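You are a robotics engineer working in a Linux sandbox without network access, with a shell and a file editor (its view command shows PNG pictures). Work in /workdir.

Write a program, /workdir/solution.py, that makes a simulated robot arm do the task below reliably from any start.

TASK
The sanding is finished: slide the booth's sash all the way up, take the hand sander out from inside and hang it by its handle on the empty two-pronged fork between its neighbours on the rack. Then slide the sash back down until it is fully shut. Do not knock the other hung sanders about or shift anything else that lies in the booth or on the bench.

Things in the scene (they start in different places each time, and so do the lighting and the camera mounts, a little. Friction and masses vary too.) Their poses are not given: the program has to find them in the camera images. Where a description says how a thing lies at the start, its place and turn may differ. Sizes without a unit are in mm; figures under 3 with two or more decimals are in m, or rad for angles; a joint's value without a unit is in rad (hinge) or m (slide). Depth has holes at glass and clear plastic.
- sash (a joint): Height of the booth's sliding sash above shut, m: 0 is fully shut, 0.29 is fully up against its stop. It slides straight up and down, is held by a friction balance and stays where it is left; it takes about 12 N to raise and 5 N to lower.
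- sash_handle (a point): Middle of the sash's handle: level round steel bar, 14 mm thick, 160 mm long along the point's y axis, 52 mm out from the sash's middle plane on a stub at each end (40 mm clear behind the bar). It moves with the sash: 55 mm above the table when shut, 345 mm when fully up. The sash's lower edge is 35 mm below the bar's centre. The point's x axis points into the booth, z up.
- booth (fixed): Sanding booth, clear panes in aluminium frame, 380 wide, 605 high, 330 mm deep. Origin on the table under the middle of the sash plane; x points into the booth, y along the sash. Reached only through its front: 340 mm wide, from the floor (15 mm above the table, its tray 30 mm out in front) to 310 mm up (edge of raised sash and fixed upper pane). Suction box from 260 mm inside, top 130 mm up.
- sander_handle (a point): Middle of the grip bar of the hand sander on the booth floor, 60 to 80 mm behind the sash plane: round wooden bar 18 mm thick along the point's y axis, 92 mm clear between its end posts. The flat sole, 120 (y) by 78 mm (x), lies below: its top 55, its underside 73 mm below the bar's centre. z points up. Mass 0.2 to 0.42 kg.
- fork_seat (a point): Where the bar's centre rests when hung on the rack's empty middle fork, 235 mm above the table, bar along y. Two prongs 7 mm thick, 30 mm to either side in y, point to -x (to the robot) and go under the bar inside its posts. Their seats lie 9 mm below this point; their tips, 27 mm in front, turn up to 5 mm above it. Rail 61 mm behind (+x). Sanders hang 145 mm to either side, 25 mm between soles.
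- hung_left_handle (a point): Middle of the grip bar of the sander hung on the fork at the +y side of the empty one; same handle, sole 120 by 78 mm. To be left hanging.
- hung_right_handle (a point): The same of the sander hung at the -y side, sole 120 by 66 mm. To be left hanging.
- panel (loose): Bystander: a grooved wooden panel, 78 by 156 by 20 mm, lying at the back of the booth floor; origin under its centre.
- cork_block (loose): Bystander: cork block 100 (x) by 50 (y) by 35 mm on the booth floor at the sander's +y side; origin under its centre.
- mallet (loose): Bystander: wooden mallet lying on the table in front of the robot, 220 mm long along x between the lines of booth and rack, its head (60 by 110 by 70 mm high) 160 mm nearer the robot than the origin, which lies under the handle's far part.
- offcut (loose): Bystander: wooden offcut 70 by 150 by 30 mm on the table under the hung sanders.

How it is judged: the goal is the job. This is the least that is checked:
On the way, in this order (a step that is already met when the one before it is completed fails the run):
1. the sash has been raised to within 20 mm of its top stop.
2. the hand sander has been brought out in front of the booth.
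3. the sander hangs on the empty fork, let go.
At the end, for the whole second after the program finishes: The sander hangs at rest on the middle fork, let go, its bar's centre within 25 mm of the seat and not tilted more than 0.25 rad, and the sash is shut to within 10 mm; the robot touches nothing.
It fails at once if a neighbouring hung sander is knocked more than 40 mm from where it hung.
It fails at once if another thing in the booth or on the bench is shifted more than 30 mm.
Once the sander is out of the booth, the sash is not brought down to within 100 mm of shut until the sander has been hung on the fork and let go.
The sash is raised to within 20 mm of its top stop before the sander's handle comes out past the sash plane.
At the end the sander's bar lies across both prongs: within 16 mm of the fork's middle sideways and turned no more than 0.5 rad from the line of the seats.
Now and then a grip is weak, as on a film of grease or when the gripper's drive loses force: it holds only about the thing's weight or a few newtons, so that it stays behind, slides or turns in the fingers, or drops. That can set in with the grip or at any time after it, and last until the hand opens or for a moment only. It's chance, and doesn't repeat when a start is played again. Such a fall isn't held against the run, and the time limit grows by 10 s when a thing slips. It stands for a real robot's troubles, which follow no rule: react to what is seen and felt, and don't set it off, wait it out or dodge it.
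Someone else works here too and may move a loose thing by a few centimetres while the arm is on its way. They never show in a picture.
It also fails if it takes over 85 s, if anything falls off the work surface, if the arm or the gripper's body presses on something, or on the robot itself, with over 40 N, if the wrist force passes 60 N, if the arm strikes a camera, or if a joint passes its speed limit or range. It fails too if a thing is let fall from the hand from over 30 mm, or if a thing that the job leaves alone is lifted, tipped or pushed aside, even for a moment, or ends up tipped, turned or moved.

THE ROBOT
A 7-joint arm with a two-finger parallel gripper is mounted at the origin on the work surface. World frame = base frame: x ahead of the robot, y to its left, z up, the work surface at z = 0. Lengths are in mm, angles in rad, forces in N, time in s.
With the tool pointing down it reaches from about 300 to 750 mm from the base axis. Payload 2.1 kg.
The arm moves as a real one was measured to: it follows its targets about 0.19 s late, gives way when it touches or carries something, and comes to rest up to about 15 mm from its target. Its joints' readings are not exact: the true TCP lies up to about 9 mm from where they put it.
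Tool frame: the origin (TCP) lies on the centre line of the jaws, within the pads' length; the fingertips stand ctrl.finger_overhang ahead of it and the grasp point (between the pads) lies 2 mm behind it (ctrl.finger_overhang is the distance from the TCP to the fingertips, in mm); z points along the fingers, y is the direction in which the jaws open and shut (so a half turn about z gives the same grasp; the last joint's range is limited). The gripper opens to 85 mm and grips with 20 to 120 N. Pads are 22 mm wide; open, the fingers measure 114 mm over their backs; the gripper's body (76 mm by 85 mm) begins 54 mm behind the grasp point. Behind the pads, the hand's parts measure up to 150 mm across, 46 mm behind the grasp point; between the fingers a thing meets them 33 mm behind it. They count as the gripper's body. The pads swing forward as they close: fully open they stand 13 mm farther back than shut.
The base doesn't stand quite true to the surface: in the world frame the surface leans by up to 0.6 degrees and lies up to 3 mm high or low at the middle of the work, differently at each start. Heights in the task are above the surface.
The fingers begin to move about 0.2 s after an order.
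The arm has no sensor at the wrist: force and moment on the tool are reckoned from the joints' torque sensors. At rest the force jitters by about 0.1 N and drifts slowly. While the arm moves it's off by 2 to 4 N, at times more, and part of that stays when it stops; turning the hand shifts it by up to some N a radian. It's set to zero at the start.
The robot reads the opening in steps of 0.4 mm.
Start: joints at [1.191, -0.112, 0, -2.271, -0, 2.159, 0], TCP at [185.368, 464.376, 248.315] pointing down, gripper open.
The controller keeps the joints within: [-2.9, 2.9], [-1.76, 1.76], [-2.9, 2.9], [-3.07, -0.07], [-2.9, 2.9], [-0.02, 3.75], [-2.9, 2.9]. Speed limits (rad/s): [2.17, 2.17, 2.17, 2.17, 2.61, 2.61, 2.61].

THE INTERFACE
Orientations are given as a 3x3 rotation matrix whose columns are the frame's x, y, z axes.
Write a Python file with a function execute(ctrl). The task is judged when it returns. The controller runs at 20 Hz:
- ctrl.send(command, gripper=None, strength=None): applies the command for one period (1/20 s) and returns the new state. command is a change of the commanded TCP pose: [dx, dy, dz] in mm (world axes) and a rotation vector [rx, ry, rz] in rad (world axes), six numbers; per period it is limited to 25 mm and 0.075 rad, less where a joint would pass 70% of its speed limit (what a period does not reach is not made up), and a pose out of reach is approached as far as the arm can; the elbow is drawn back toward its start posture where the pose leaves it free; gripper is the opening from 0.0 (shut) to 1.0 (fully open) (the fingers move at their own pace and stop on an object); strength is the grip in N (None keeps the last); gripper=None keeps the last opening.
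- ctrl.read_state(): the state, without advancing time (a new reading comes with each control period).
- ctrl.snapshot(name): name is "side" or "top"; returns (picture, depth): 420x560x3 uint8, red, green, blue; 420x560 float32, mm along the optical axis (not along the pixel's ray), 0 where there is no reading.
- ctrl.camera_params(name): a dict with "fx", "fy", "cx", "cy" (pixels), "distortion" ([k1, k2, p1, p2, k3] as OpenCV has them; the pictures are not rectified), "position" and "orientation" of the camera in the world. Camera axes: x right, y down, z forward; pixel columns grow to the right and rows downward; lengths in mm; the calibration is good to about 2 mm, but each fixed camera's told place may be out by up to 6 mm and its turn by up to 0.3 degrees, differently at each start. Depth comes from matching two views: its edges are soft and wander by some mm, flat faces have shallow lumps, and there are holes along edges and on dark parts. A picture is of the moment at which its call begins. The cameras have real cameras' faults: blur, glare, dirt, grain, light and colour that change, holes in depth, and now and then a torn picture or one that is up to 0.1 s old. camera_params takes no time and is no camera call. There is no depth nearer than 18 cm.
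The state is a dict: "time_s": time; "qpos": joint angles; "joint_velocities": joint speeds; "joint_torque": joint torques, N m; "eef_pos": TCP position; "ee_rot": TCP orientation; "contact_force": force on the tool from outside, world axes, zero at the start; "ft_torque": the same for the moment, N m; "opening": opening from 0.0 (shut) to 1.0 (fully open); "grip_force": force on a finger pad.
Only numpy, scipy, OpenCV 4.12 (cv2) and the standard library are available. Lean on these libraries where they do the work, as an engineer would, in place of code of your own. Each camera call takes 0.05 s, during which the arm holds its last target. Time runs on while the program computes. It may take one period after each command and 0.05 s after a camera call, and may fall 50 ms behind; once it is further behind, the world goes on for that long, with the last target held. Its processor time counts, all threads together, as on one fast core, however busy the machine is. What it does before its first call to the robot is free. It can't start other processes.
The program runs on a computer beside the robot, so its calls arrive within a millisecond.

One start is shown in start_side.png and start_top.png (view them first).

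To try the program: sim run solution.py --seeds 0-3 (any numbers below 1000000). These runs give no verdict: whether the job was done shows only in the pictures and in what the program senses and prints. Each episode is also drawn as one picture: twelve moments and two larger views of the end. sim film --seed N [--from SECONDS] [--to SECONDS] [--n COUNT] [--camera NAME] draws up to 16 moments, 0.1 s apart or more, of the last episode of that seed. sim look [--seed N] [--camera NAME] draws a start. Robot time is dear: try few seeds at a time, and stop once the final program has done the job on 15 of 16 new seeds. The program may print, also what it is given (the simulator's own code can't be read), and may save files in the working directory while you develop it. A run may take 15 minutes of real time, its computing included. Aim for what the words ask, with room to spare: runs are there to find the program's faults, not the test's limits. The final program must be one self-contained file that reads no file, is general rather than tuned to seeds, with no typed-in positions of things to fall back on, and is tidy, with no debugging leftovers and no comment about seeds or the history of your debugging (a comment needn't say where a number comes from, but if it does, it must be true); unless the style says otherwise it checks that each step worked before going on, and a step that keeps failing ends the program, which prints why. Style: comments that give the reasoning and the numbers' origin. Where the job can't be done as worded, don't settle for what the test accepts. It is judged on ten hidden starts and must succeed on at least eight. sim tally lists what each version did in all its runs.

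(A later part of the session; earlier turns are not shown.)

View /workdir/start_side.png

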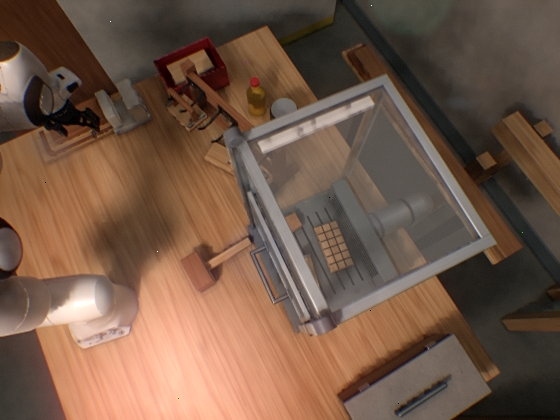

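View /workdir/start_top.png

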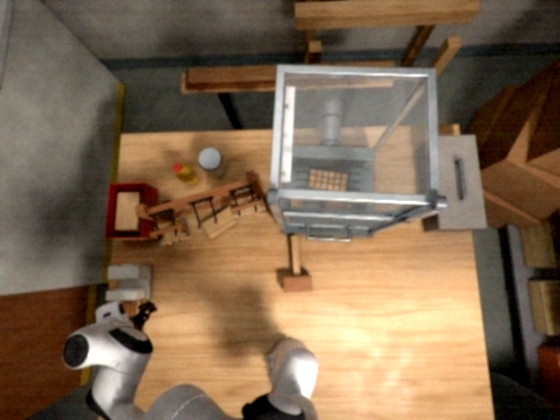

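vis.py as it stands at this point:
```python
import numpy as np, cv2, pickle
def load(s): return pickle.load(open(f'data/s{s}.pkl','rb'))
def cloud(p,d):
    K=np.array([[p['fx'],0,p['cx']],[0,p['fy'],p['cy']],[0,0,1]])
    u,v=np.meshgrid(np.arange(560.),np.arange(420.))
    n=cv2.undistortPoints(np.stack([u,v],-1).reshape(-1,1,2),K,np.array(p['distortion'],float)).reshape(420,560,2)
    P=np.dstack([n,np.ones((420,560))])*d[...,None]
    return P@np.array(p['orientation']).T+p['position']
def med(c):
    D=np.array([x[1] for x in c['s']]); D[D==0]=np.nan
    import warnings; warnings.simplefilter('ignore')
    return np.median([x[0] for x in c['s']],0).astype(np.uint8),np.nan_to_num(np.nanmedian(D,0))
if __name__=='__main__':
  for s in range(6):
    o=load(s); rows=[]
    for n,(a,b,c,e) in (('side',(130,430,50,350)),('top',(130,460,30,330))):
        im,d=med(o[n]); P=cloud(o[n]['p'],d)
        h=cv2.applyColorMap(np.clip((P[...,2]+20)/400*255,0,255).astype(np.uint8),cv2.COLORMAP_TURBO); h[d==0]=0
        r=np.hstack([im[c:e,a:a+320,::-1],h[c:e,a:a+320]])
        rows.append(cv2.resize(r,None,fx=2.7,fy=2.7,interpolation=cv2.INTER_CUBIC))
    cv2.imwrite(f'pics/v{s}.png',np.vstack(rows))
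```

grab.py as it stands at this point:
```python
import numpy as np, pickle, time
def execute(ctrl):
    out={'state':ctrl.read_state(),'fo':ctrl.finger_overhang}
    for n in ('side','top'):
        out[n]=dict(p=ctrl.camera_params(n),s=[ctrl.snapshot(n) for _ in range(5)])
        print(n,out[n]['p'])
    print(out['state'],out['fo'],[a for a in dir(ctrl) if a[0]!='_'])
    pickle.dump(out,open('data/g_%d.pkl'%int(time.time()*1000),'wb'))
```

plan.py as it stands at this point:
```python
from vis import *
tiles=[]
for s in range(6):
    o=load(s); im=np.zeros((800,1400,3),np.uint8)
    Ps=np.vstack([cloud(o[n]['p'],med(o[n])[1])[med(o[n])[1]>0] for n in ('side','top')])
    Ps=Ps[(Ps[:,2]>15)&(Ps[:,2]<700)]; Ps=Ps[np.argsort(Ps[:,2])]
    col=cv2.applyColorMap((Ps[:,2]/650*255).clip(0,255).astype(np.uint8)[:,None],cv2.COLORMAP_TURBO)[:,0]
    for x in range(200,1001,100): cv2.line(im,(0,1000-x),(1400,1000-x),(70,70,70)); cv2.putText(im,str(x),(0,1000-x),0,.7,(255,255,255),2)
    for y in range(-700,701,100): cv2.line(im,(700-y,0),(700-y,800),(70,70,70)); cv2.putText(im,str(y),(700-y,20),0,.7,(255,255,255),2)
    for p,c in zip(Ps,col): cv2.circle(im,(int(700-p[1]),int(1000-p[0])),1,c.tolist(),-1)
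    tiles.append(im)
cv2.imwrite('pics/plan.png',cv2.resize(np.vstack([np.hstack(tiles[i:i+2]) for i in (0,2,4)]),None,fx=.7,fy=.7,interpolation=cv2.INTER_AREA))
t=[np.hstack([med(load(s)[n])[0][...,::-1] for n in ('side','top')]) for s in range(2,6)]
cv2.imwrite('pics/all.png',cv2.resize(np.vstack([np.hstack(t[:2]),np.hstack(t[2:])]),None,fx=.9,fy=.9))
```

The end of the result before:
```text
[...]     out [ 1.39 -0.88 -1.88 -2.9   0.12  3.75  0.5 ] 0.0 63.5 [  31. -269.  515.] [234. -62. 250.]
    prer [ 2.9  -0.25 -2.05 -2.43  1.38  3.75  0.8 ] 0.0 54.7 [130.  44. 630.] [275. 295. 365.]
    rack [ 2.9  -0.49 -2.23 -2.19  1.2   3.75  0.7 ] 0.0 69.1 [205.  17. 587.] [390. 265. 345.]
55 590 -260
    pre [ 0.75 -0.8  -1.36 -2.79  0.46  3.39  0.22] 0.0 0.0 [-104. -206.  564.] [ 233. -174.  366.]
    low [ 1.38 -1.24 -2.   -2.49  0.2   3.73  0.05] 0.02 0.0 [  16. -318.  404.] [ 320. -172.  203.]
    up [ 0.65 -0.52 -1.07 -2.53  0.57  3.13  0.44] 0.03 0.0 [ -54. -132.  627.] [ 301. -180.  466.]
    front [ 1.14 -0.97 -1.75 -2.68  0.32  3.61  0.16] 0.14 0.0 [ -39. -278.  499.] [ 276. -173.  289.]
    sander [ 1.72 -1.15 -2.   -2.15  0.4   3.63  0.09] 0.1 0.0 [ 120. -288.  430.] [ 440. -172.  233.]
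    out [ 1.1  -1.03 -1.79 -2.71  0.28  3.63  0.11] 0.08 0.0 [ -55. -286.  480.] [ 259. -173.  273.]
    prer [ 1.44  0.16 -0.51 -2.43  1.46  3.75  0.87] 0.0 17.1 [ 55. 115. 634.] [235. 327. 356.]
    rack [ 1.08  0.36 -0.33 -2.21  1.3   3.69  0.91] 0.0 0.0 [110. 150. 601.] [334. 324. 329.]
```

```bash
cd /workdir; cat > sect.py <<'E'
from vis import *
from scipy.optimize import least_squares
np.set_printoptions(precision=3,suppress=True)
def table(P):
    m=(abs(P[:,2])<25)&(P[:,0]>150)&(P[:,0]<800)&(abs(P[:,1])<520); Q=P[m]
    for t in (25,8,4,3):
        A=np.c_[Q[:,0]-500,Q[:,1],np.ones(len(Q))]; c=np.linalg.lstsq(A,Q[:,2],rcond=None)[0]; r=Q[:,2]-A@c; Q=Q[abs(r)<t]
    return c,r.std()
def loc(P,x,y,a):
    c,s=np.cos(a),np.sin(a); d=P-[x,y,0]; return np.c_[c*d[:,0]+s*d[:,1],-s*d[:,0]+c*d[:,1],d[:,2]]
def draw(im,A,B,col,o,k):
    for a,b in zip(A,B): cv2.circle(im,(int(o[0]+a*k),int(o[1]-b*k)),1,col,-1)
im=np.zeros((1400,2000,3),np.uint8)
for g in range(0,2000,40): cv2.line(im,(g,0),(g,1400),(40,40,40)); cv2.line(im,(0,g),(2000,g),(40,40,40))
for s in range(6):
    o=load(s)
    for n,col in (('side',(0,255,0)),('top',(0,100,255))):
        d=med(o[n])[1]; 
        g=cv2.morphologyEx(d,cv2.MORPH_GRADIENT,np.ones((3,3)))
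        P=cloud(o[n]['p'],d); P0=P[d>0]; c,sd=table(P0); P0[:,2]-=c[0]*(P0[:,0]-500)+c[1]*P0[:,1]+c[2]
        T=P0[(abs(P0[:,2]-605)<10)&(P0[:,0]>400)]
        (cx,cy),(w,h),a=cv2.minAreaRect(T[:,:2].astype(np.float32)); a=np.radians((a+45)%90-45)
        def res(v):
            L=loc(T,*v[:3]); return np.maximum(abs(L[:,0]-v[3])-v[3],abs(L[:,1])-v[4])
        v=least_squares(res,[cx-155,cy,a,155,180],loss='soft_l1',f_scale=5).x
        print(s,n,c*[57.3,57.3,1],round(sd,1),v,np.median(T[:,2]))
        L=loc(P0,*v[:3]); m=(abs(L[:,1])<60)&(L[:,0]>-90)&(L[:,0]<60)
        if s in(0,1,3,5): draw(im,L[m,0],L[m,2],col,(200+{0:0,1:320,3:640,5:960}[s],1320),2)
        T=P0[(abs(P0[:,2]-272)<25)&(P0[:,0]>400)&(P0[:,0]<750)&(abs(P0[:,1]-v[1])>240)&(abs(P0[:,1])<540)]
        if s in (0,2,4):
            k=np.polyfit(T[:,1],T[:,0],1); y0=np.mean(np.percentile(T[:,1],[1,99])); L=loc(P0,np.polyval(k,y0),y0,-k[0])
            m=(abs(L[:,1])<45)&(abs(L[:,0])<130)&(L[:,2]>100)&(L[:,2]<330)
            if s==0: draw(im,L[m,0],L[m,2],col,(1840,1320),4)
            m=(abs(abs(L[:,1])-145)<25)&(abs(L[:,0])<130)&(L[:,2]>150)&(L[:,2]<330)
            if s==0: draw(im,L[m,0],L[m,2],col,(1840,2000),4)
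cv2.imwrite('pics/sect.png',im)
E
python3 sect.py
```

View /workdir/pics/sect.png

```text
0 side [-0.237  0.479 -1.231] 1.8 [592.345 253.981  -0.08  154.487 217.073] 605.185886899076
0 top [0.003 0.393 6.258] 2.1 [595.448 217.566  -0.077 153.871 178.969] 603.3664244660412
1 side [-0.599 -0.113 -0.321] 1.8 [ 585.115 -140.955    0.072  153.777  178.384] 603.7928209860934
1 top [-0.551  0.201 -0.844] 2.1 [ 579.744 -131.437    0.072  154.574  178.596] 603.9722488620737
2 side [0.323 0.506 1.035] 1.8 [479.47  211.399  -0.063 153.691 178.956] 603.783253648764
2 top [0.271 0.412 1.291] 2.1 [477.225 211.743  -0.067 154.885 179.488] 606.0961056006217
3 side [ 0.631 -0.126 -4.844] 1.8 [ 541.57  -153.917    0.013  153.892  178.472] 604.159928595807
3 top [ 0.628 -0.024 -1.62 ] 2.1 [ 541.05  -155.15     0.011  154.363  178.711] 604.4792327052912
4 side [-0.488  0.013  0.514] 1.9 [524.393 234.463  -0.066 154.145 153.498] 605.0025103679532
4 top [-0.314  0.026 -0.951] 2.1 [528.039 266.146  -0.068 154.083 179.255] 603.4977839574866
5 side [ 0.033  0.664 -0.784] 1.8 [ 482.186 -250.471   -0.031  154.31   178.809] 605.3750507491297
5 top [ 0.011  0.517 -4.332] 2.1 [ 482.557 -249.242   -0.039  154.47   178.549] 604.2991126335016
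```

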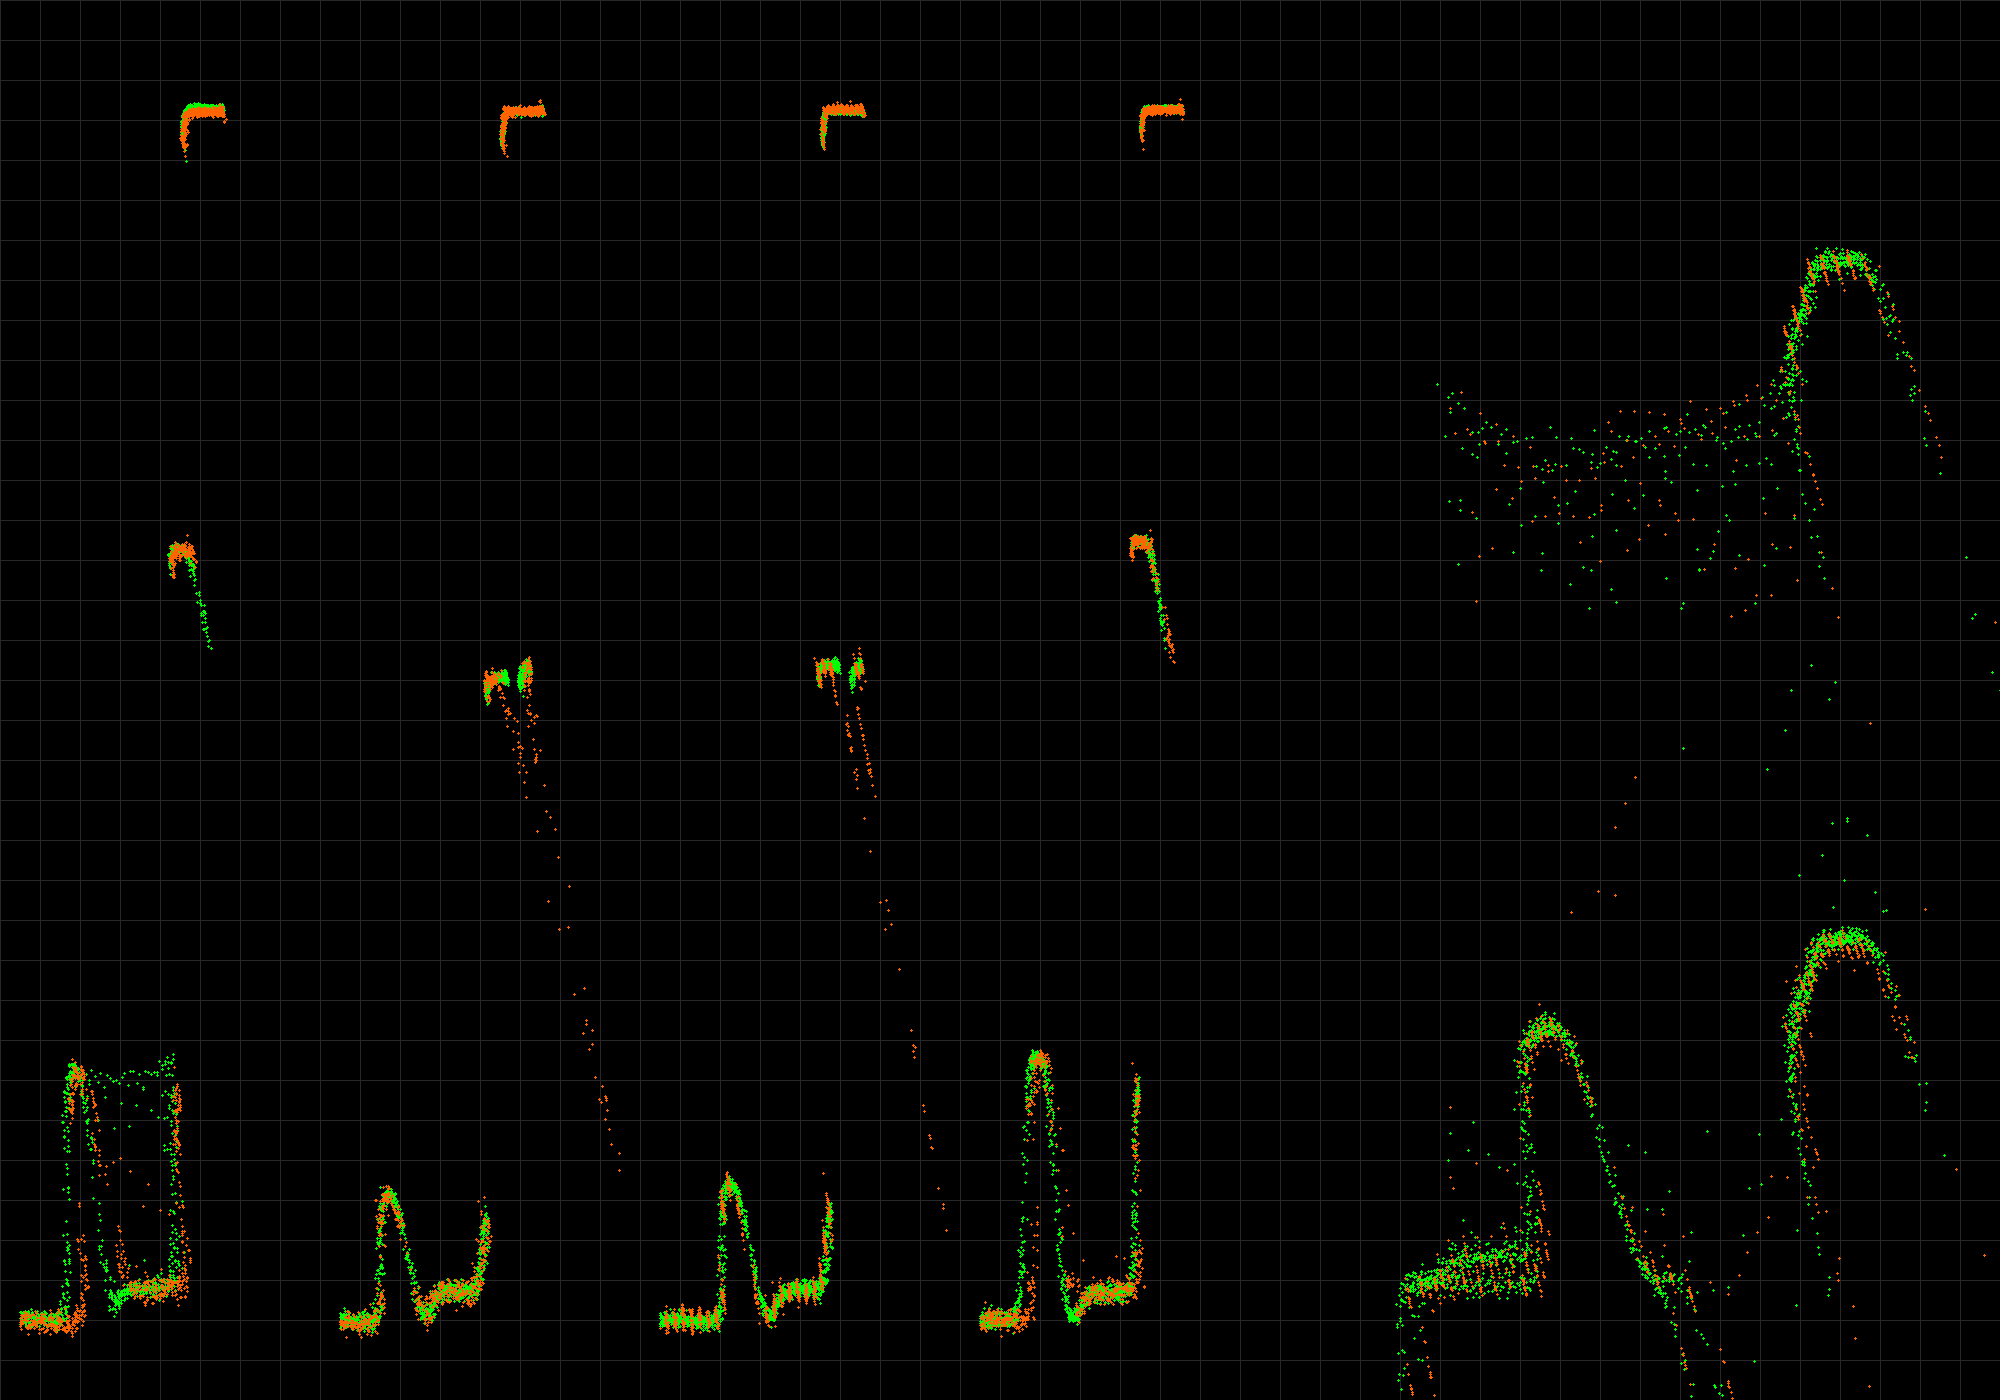

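```bash
cd /workdir; cat > grab.py <<'E'
import numpy as np, pickle, time
def execute(ctrl):
    out={'state':ctrl.read_state()}
    for n in ('side','top'):
        out[n]=dict(p=ctrl.camera_params(n),s=[ctrl.snapshot(n) for _ in range(3)])
    pickle.dump(out,open('data/g_%d.pkl'%int(time.time()*1000),'wb'))
E
for s in $(seq 6 17); do sim run grab.py --seeds $s > /dev/null; mv data/g_*.pkl data/s$s.pkl; done
sed -e 's/range(6)/range(6,18)/' sect.py | python3 - | grep top
python3 - <<'E'
from vis import *
t=[med(load(s)['top'])[0][40:300,90:490,::-1] for s in range(6,18)]
cv2.imwrite('pics/all.png',cv2.resize(np.vstack([np.hstack(t[i:i+4]) for i in (0,4,8)]),None,fx=1.25,fy=1.25))
E
```

View /workdir/pics/all.png

```text
6 top [-0.301 -0.04   4.282] 2.2 [569.548 206.373  -0.017 154.255 178.996] 603.740801850643
7 top [ 0.589  0.446 -0.289] 2.1 [ 550.762 -319.244   -0.043  154.407  178.909] 603.9995392444002
8 top [-0.227 -0.126  5.551] 2.1 [500.555 322.716   0.046 153.507 179.105] 603.2833358958983
9 top [-0.254 -0.233  1.118] 2.2 [ 593.682 -250.827    0.042  154.727  178.743] 603.3422908200337
10 top [-0.365  0.459  2.029] 2.2 [493.956 274.138  -0.056 153.832 179.087] 603.1739700014843
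11 top [ 0.109 -0.243 -1.909] 2.2 [577.459 207.679  -0.072 154.16  179.042] 603.6409112621598
12 top [ 0.53  -0.118 -2.448] 2.1 [ 516.381 -197.924   -0.056  154.721  178.663] 604.2798695463161
13 top [0.116 0.281 2.573] 2.2 [ 517.22  -150.706   -0.039  154.533  178.855] 604.7245312700952
14 top [ 0.316 -0.269 -1.09 ] 2.1 [ 549.143 -181.936    0.059  154.836  178.648] 605.034335463143
15 top [-0.006  0.558  0.605] 2.2 [598.665 186.303  -0.07  153.904 178.552] 603.0206559437563
16 top [-0.042 -0.462  1.549] 2.1 [ 516.811 -203.403   -0.027  154.349  178.561] 604.7078998668749
17 top [0.031 0.57  0.611] 2.2 [584.771 319.953  -0.018 154.347 179.347] 603.510795250239
```

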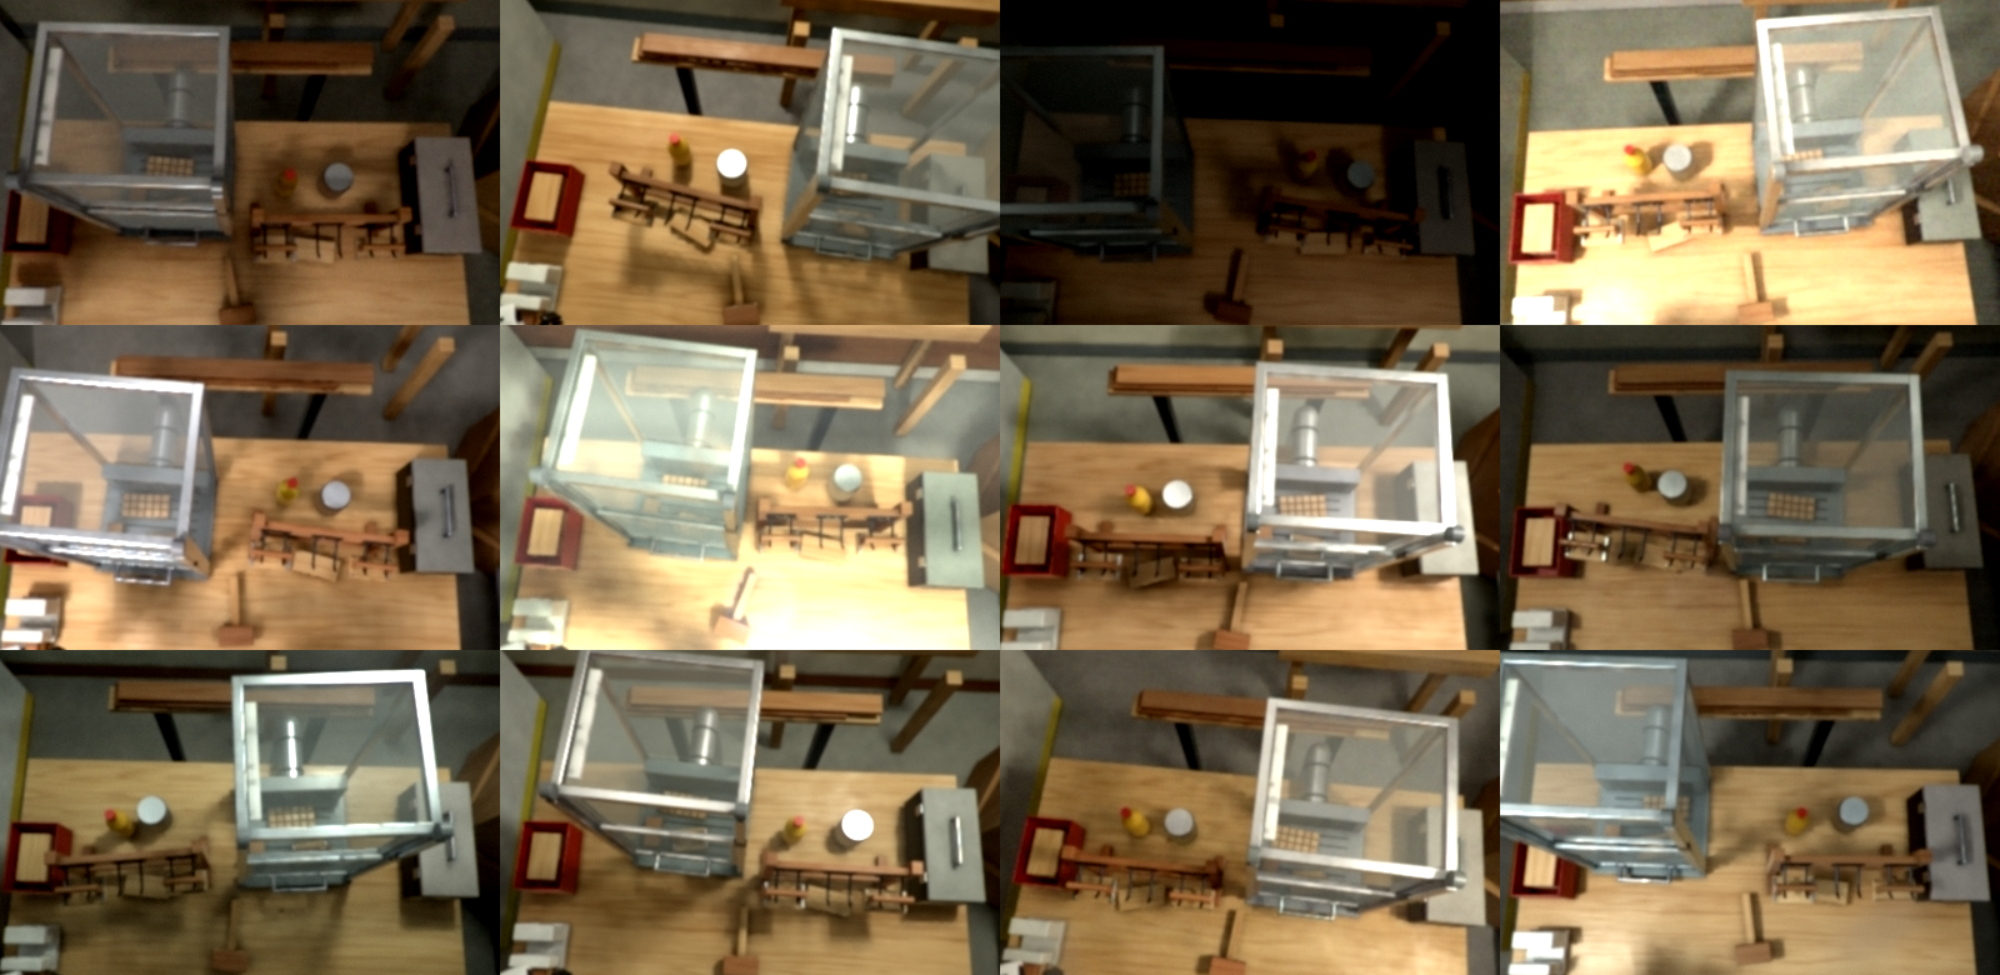

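```bash
cd /workdir; cat > p_head.py <<'E'
import cv2
import numpy as np
from scipy.optimize import least_squares
from scipy.spatial.transform import Rotation

DT = 0.05
SASH_BAR_X = -52.0
SASH_SHUT_Z, SASH_UP_Z = 55.0, 345.0
SEAT_Z = 235.0
ROOF_Z, ROOF_X, ROOF_HALF = 604.0, 165.3, (154.3, 178.8)
RAIL_TOP, RAIL_X = 265.0, 73.0


class Failure(Exception):
    """A step that cannot be completed; the text says why."""


def rot_z(angle):
    return Rotation.from_euler("z", angle).as_matrix()


class Frame:
    """An upright frame on the table: origin (x, y, 0), turned by yaw."""

    def __init__(self, x, y, yaw):
        self.origin, self.yaw, self.rot = np.array([x, y, 0.0]), yaw, rot_z(yaw)

    def local(self, points):
        return (points - self.origin) @ self.rot

    def table(self, points):
        return np.asarray(points, float) @ self.rot.T + self.origin

    @staticmethod
    def mean(frames):
        return Frame(*np.mean([[*f.origin[:2], f.yaw] for f in frames], axis=0))


class Camera:
    """A fixed camera, levelled on the table that it sees."""

    def __init__(self, ctrl, name):
        self.ctrl, self.name = ctrl, name
        p = ctrl.camera_params(name)
        self.matrix = np.array([[p["fx"], 0, p["cx"]], [0, p["fy"], p["cy"]], [0, 0, 1]])
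        self.distortion = np.array(p["distortion"], float)
        self.position, self.rot = np.array(p["position"], float), np.array(p["orientation"], float)
        image, depth = self.capture(3)
        pixels = np.dstack(np.meshgrid(np.arange(depth.shape[1]), np.arange(depth.shape[0]))).astype(np.float32)
        flat = cv2.undistortPoints(pixels.reshape(-1, 1, 2), self.matrix, self.distortion)
        self.rays = np.c_[flat[:, 0], np.ones(len(flat))] @ self.rot.T
        self.level(self.points(depth))
        self.first = self.points(depth)
        self.booth = self.rack = None

    def capture(self, count):
        shots = [self.ctrl.snapshot(self.name) for _ in range(count)]
        if count == 1:
            return shots[0]
        return tuple(median3(*stack) for stack in zip(*shots))

    def points(self, depth):
        seen = np.flatnonzero(depth > 0)
        return self.position + self.rays[seen] * depth.ravel()[seen, None]

    def level(self, points):
        p = points[::5]
        p = p[(abs(p[:, 2]) < 25) & (p[:, 0] > 150) & (p[:, 0] < 800) & (abs(p[:, 1]) < 520)]
        for limit in (8, 4, 4):
            design = np.c_[p[:, :2] - TABLE_MIDDLE[:2], np.ones(len(p))]
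            self.plane = np.linalg.lstsq(design, p[:, 2], rcond=None)[0]
            p = p[abs(p[:, 2] - design @ self.plane) < limit]
        rot, shift = table_pose(self.plane)
        self.position = (self.position - shift) @ rot
        self.rot, self.rays = rot.T @ self.rot, self.rays @ rot

    def onto_height(self, points, z):
        """Slide points along their lines of sight to a known height."""
        ray = points - self.position
        return self.position + ray * ((z - self.position[2]) / ray[:, 2:])

    def project(self, points):
        local = (np.asarray(points, float).reshape(-1, 3) - self.position) @ self.rot
        return cv2.projectPoints(local, np.zeros(3), np.zeros(3), self.matrix, self.distortion)[0][:, 0]


TABLE_MIDDLE = np.array([500.0, 0.0, 0.0])


def median3(a, b, c):
    return np.maximum(np.minimum(a, b), np.minimum(np.maximum(a, b), c))


def table_pose(plane):
    rot = Rotation.from_rotvec([plane[1], -plane[0], 0]).as_matrix()
    return rot, TABLE_MIDDLE + [0, 0, plane[2]] - rot @ TABLE_MIDDLE


def find_booth(cam, guess=None):
    p = cam.first
    p = p[(abs(p[:, 2] - ROOF_Z) < 8) & (p[:, 0] > 400)][::3]
    if len(p) < 100:
        raise Failure("the booth's roof frame is not in the %s picture" % cam.name)
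    if guess is None:
        low, high = np.percentile(p[:, :2], [3, 97], axis=0)
        guess = Frame(*((low + high) / 2 - [ROOF_X, 0]), 0.0)

    def off_frame(pose):
        q = Frame(*pose).local(p)
        return np.maximum(abs(q[:, 0] - ROOF_X) - ROOF_HALF[0], abs(q[:, 1]) - ROOF_HALF[1])

    start = [*guess.origin[:2], guess.yaw]
    return Frame(*least_squares(off_frame, start, loss="soft_l1", f_scale=8, x_scale=[1, 1, 0.005]).x)


def find_rack(cam):
    p = cam.first
    p = p[(p[:, 2] > 190) & (p[:, 2] < 290) & (p[:, 0] > 380) & (p[:, 0] < 800) & (abs(p[:, 1]) < 600)]
    p = p[abs(cam.booth.local(p)[:, 1]) > 205]
    rail = cam.onto_height(p[abs(p[:, 2] - RAIL_TOP) < 6], RAIL_TOP)
    if len(rail) < 150:
        return None
    middle = np.median(rail, axis=0)
    near = abs(rail[:, 1] - middle[1]) < 140
    line = cv2.fitLine(rail[near, :2].astype(np.float32), cv2.DIST_HUBER, 10, 0.01, 0.001).ravel()
    frame = Frame(line[2], line[3], np.arctan(-line[0] / line[1]))
    q = frame.local(cam.onto_height(p[p[:, 2] < 240], SEAT_Z - 10)) + [RAIL_X, 0, 0]
    y = q[(q[:, 0] > 22) & (q[:, 0] < 45), 1]
    prongs = np.add.outer([-145, 0, 145], [-30, 30]).ravel()
    shifts = np.arange(-70, 70, 0.5)
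    score = np.exp(-0.5 * ((y[:, None, None] - prongs[:, None] - shifts) / 4) ** 2).sum(axis=0)
    best = np.argmax(np.sqrt(score + 1).sum(axis=0))
    cam.dbg=(score[:,best].round(),len(rail))
    if (score[:, best] > 3).sum() < 4:
        return None
    return Frame(*frame.table([-RAIL_X, shifts[best], 0])[:2], frame.yaw)


def sash_bar_height(cam, points):
    q = cam.booth.local(points)
    q = q[(abs(q[:, 0] - SASH_BAR_X) < 12) & (abs(q[:, 1]) < 70) & (q[:, 2] > 35) & (q[:, 2] < 375)]
    if len(q) < 30:
        return None
    top = np.percentile(q[:, 2], 85)
    ridge = q[abs(q[:, 2] - top) < 6]
    cam.dbg2=np.median(ridge,0).round(1),len(ridge)
    return top - 7
E
cat > fake.py <<'E'
import pickle,itertools
class Fake:
    def __init__(s,o): s.o=o; s.it={n:itertools.cycle(o[n]['s']) for n in ('side','top')}
    def camera_params(s,n): return s.o[n]['p']
    def snapshot(s,n): return next(s.it[n])
def load(s): return pickle.load(open(f'data/s{s}.pkl','rb'))
E
cat > t1.py <<'E'
from p_head import *; from fake import *; import time
np.set_printoptions(precision=3,suppress=True,linewidth=200)
for s in range(18):
    c=Fake(load(s)); g=None; t=time.time()
    for n in ('top','side'):
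        cam=Camera(c,n); g=cam.booth=find_booth(cam,g); r=find_rack(cam); h=sash_bar_height(cam,cam.first)
        print(s,n[:3],g.origin[:2].round(1),round(g.yaw,3),r and (r.origin[:2].round(1),round(float(r.yaw),3)),cam.dbg,round(h,1),cam.dbg2,round(time.time()-t,2))
E
python3 t1.py
```

```text
0 top [584.3 222.3] -0.076 (array([ 601.5, -234.9]), -0.026) (array([ 9.,  8., 12.,  7., 11.,  7.]), 485) 116.3 (array([-49.4,  -3.1, 122.2]), 52) 0.09
0 sid [576.4 221.9] -0.079 (array([ 595.6, -235.3]), -0.013) (array([12., 17., 16., 10., 16., 15.]), 909) 118.6 (array([-50.1,   5.7, 123.8]), 69) 0.16
1 top [ 563.9 -130.6] 0.073 (array([477.2, 323.8]), -0.048) (array([10.,  9.,  6.,  6., 12., 11.]), 513) 53.7 (array([-51.3,  -3.6,  59.1]), 49) 0.07
1 sid [ 567.8 -142.8] 0.071 (array([483.7, 312.8]), -0.046) (array([11., 13., 11.,  9., 14., 13.]), 608) 56.6 (array([-49.1,   3.5,  61.8]), 99) 0.13
2 top [469.6 216.4] -0.065 (array([ 474.7, -267.9]), -0.003) (array([ 3., 11.,  8., 12.,  8., 11.]), 504) 99.5 (array([-50.2,   2.2, 105.5]), 55) 0.06
2 sid [471.  216.8] -0.063 (array([ 478.5, -260.6]), -0.009) (array([16., 16., 14., 14., 14., 19.]), 875) 99.2 (array([-49.2,   0.7, 105.1]), 80) 0.12
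3 top [ 537.2 -156. ] 0.01 (array([491.9, 317.7]), -0.014) (array([ 8., 13., 11.,  5., 10., 11.]), 493) 60.3 (array([-51.1,  12. ,  65.2]), 42) 0.06
3 sid [ 537.4 -155.4] 0.012 (array([492.8, 320.7]), -0.03) (array([13., 13., 10.,  8., 13., 11.]), 432) 61.6 (array([-49.7,  -1.6,  66.9]), 99) 0.13
4 top [514.  266.9] -0.068 (array([ 547.5, -282.5]), -0.018) (array([12., 10.,  6.,  6.,  9., 10.]), 487) 91.2 (array([-49.1,  -5.2,  97.1]), 48) 0.07
4 sid [510.  260.8] -0.066 (array([ 546.6, -287.5]), -0.011) (array([16., 17., 14., 13., 15., 16.]), 941) 90.5 (array([-49.9,  -9.9,  95.9]), 70) 0.13
5 top [ 472.3 -243.3] -0.041 (array([518.3, 284.5]), -0.175) (array([ 8., 10., 11.,  8., 12., 11.]), 507) 123.1 (array([-49.3,  -9.4, 128.5]), 55) 0.07
5 sid [ 471.7 -243. ] -0.032 (array([516.3, 288.2]), -0.173) (array([ 0.,  9.,  8.,  4., 12., 12.]), 568) 123.9 (array([-49.9,  -2.5, 129.7]), 118) 0.13
6 top [555.3 206. ] -0.017 (array([ 481.8, -253.8]), 0.02) (array([10.,  9.,  9., 12., 10., 12.]), 519) 61.0 (array([-49.9, -15.6,  67. ]), 57) 0.09
6 sid [561.1 209. ] -0.023 (array([ 488. , -249.3]), 0.016) (array([15., 18., 12., 11., 15., 18.]), 919) 61.0 (array([-49.6,  -5.6,  66.3]), 77) 0.16
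7 top [ 546.3 -314.4] -0.043 (array([533.3, 180.9]), -0.142) (array([ 8., 10.,  9.,  5.,  9., 11.]), 497) 85.4 (array([-50.9,   5.6,  90.5]), 58) 0.07
7 sid [ 543.7 -312.2] -0.041 (array([531.6, 187.6]), -0.143) (array([12., 10.,  8.,  6.,  6.,  6.]), 629) 86.4 (array([-50.4,  -1. ,  92.1]), 111) 0.13
8 top [486.8 320.8] 0.045 (array([ 508.1, -293.1]), -0.118) (array([11.,  7., 11.,  6., 10.,  9.]), 487) 88.3 (array([-48.6,   7. ,  93.9]), 54) 0.06
8 sid [486.4 318.6] 0.042 (array([ 507.9, -295.6]), -0.117) (array([17., 14., 11.,  8., 17., 13.]), 948) 85.1 (array([-52.1,   5.5,  91.1]), 64) 0.12
9 top [ 579.6 -254.1] 0.047 (array([552.8, 259.5]), 0.012) (array([ 8.,  8.,  9., 10., 13., 12.]), 490) 85.0 (array([-49.5,   0.9,  90.6]), 49) 0.07
9 sid [ 571.2 -251.5] 0.049 (array([540.5, 265. ]), 0.014) (array([12.,  8.,  8.,  8.,  8., 13.]), 580) 85.2 (array([-48.7,  -0.9,  89.9]), 96) 0.13
10 top [478.5 279.5] -0.057 (array([ 494.9, -247. ]), -0.089) (array([10.,  8., 10.,  9., 12., 13.]), 463) 120.3 (array([-51.1,  -1.2, 126. ]), 55) 0.07
10 sid [471.4 283. ] -0.051 (array([ 491.1, -240.2]), -0.084) (array([13., 14., 14., 10., 12., 14.]), 890) 120.3 (array([-48. ,  13.7, 125.8]), 78) 0.14
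11 top [567.3 205.4] -0.072 (array([ 574.6, -248.3]), 0.035) (array([11., 12.,  7.,  7.,  8., 11.]), 434) 95.4 (array([-51.1,  -3.2, 101.2]), 43) 0.07
11 sid [575.8 202.9] -0.07 (array([ 584.3, -247.9]), 0.032) (array([16., 14., 10., 13., 16., 15.]), 862) 96.4 (array([-48.9,  -1.5, 102.4]), 62) 0.14
12 top [ 511.5 -197.6] -0.059 (array([484.4, 255.8]), -0.028) (array([10., 11.,  7.,  8., 11., 14.]), 497) 113.9 (array([-49.7,   3.6, 120.2]), 54) 0.07
12 sid [ 510.8 -203.5] -0.047 (array([480.9, 252.8]), -0.021) (array([13.,  6.,  8.,  5., 13., 10.]), 407) 113.3 (array([-49.8,  -6.5, 118.8]), 106) 0.13
13 top [ 507.1 -147.4] -0.039 (array([538.8, 312.2]), -0.137) (array([10., 12.,  9., 11., 13., 14.]), 498) 122.6 (array([-49.3, -21. , 128.2]), 45) 0.07
13 sid [ 492.8 -155.9] -0.035 None (array([ 0.,  0.,  0.,  7., 10.,  9.]), 354) 122.4 (array([-49.6,   0.6, 128.5]), 100) 0.13
14 top [ 541.2 -185.6] 0.059 (array([481.8, 298.6]), 0.102) (array([ 9., 11., 10., 10., 12., 10.]), 510) 93.5 (array([-49.5,  -3.8,  99.2]), 45) 0.07
14 sid [ 543.8 -194. ] 0.061 (array([484.4, 290.9]), 0.109) (array([10.,  9.,  6.,  7., 12.,  5.]), 410) 93.1 (array([-50.1,  -5.4,  98.7]), 106) 0.13
15 top [587.2 193.2] -0.072 (array([ 470.2, -261.3]), -0.025) (array([ 9.,  9.,  9., 12., 12., 13.]), 477) 120.7 (array([-49.2,  -3.5, 126.8]), 48) 0.06
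15 sid [585.3 190.4] -0.075 (array([ 467.9, -262.4]), -0.025) (array([20., 10., 14., 11., 18., 13.]), 910) 120.4 (array([-49.9,  -8.5, 126.4]), 62) 0.13
16 top [ 505.7 -207.6] -0.029 (array([463.6, 275.8]), 0.005) (array([ 8., 12.,  7., 11., 12., 11.]), 507) 110.0 (array([-50.7,  12. , 116.9]), 39) 0.07
16 sid [ 514.5 -209.7] -0.022 (array([471.7, 276. ]), -0.004) (array([12., 13., 11.,  7., 10., 14.]), 427) 109.4 (array([-49.9,   6.1, 115.1]), 102) 0.13
17 top [574.1 325.8] -0.018 (array([ 493.3, -276.7]), -0.003) (array([11., 14., 13.,  6., 14.,  8.]), 529) 54.0 (array([-51.1,   5.2,  58.6]), 51) 0.06
17 sid [578.3 315.9] -0.021 (array([ 498.6, -284.4]), 0.013) (array([16., 12., 10., 14., 18., 16.]), 983) 54.5 (array([-49.1,   4.6,  59. ]), 65) 0.13
```

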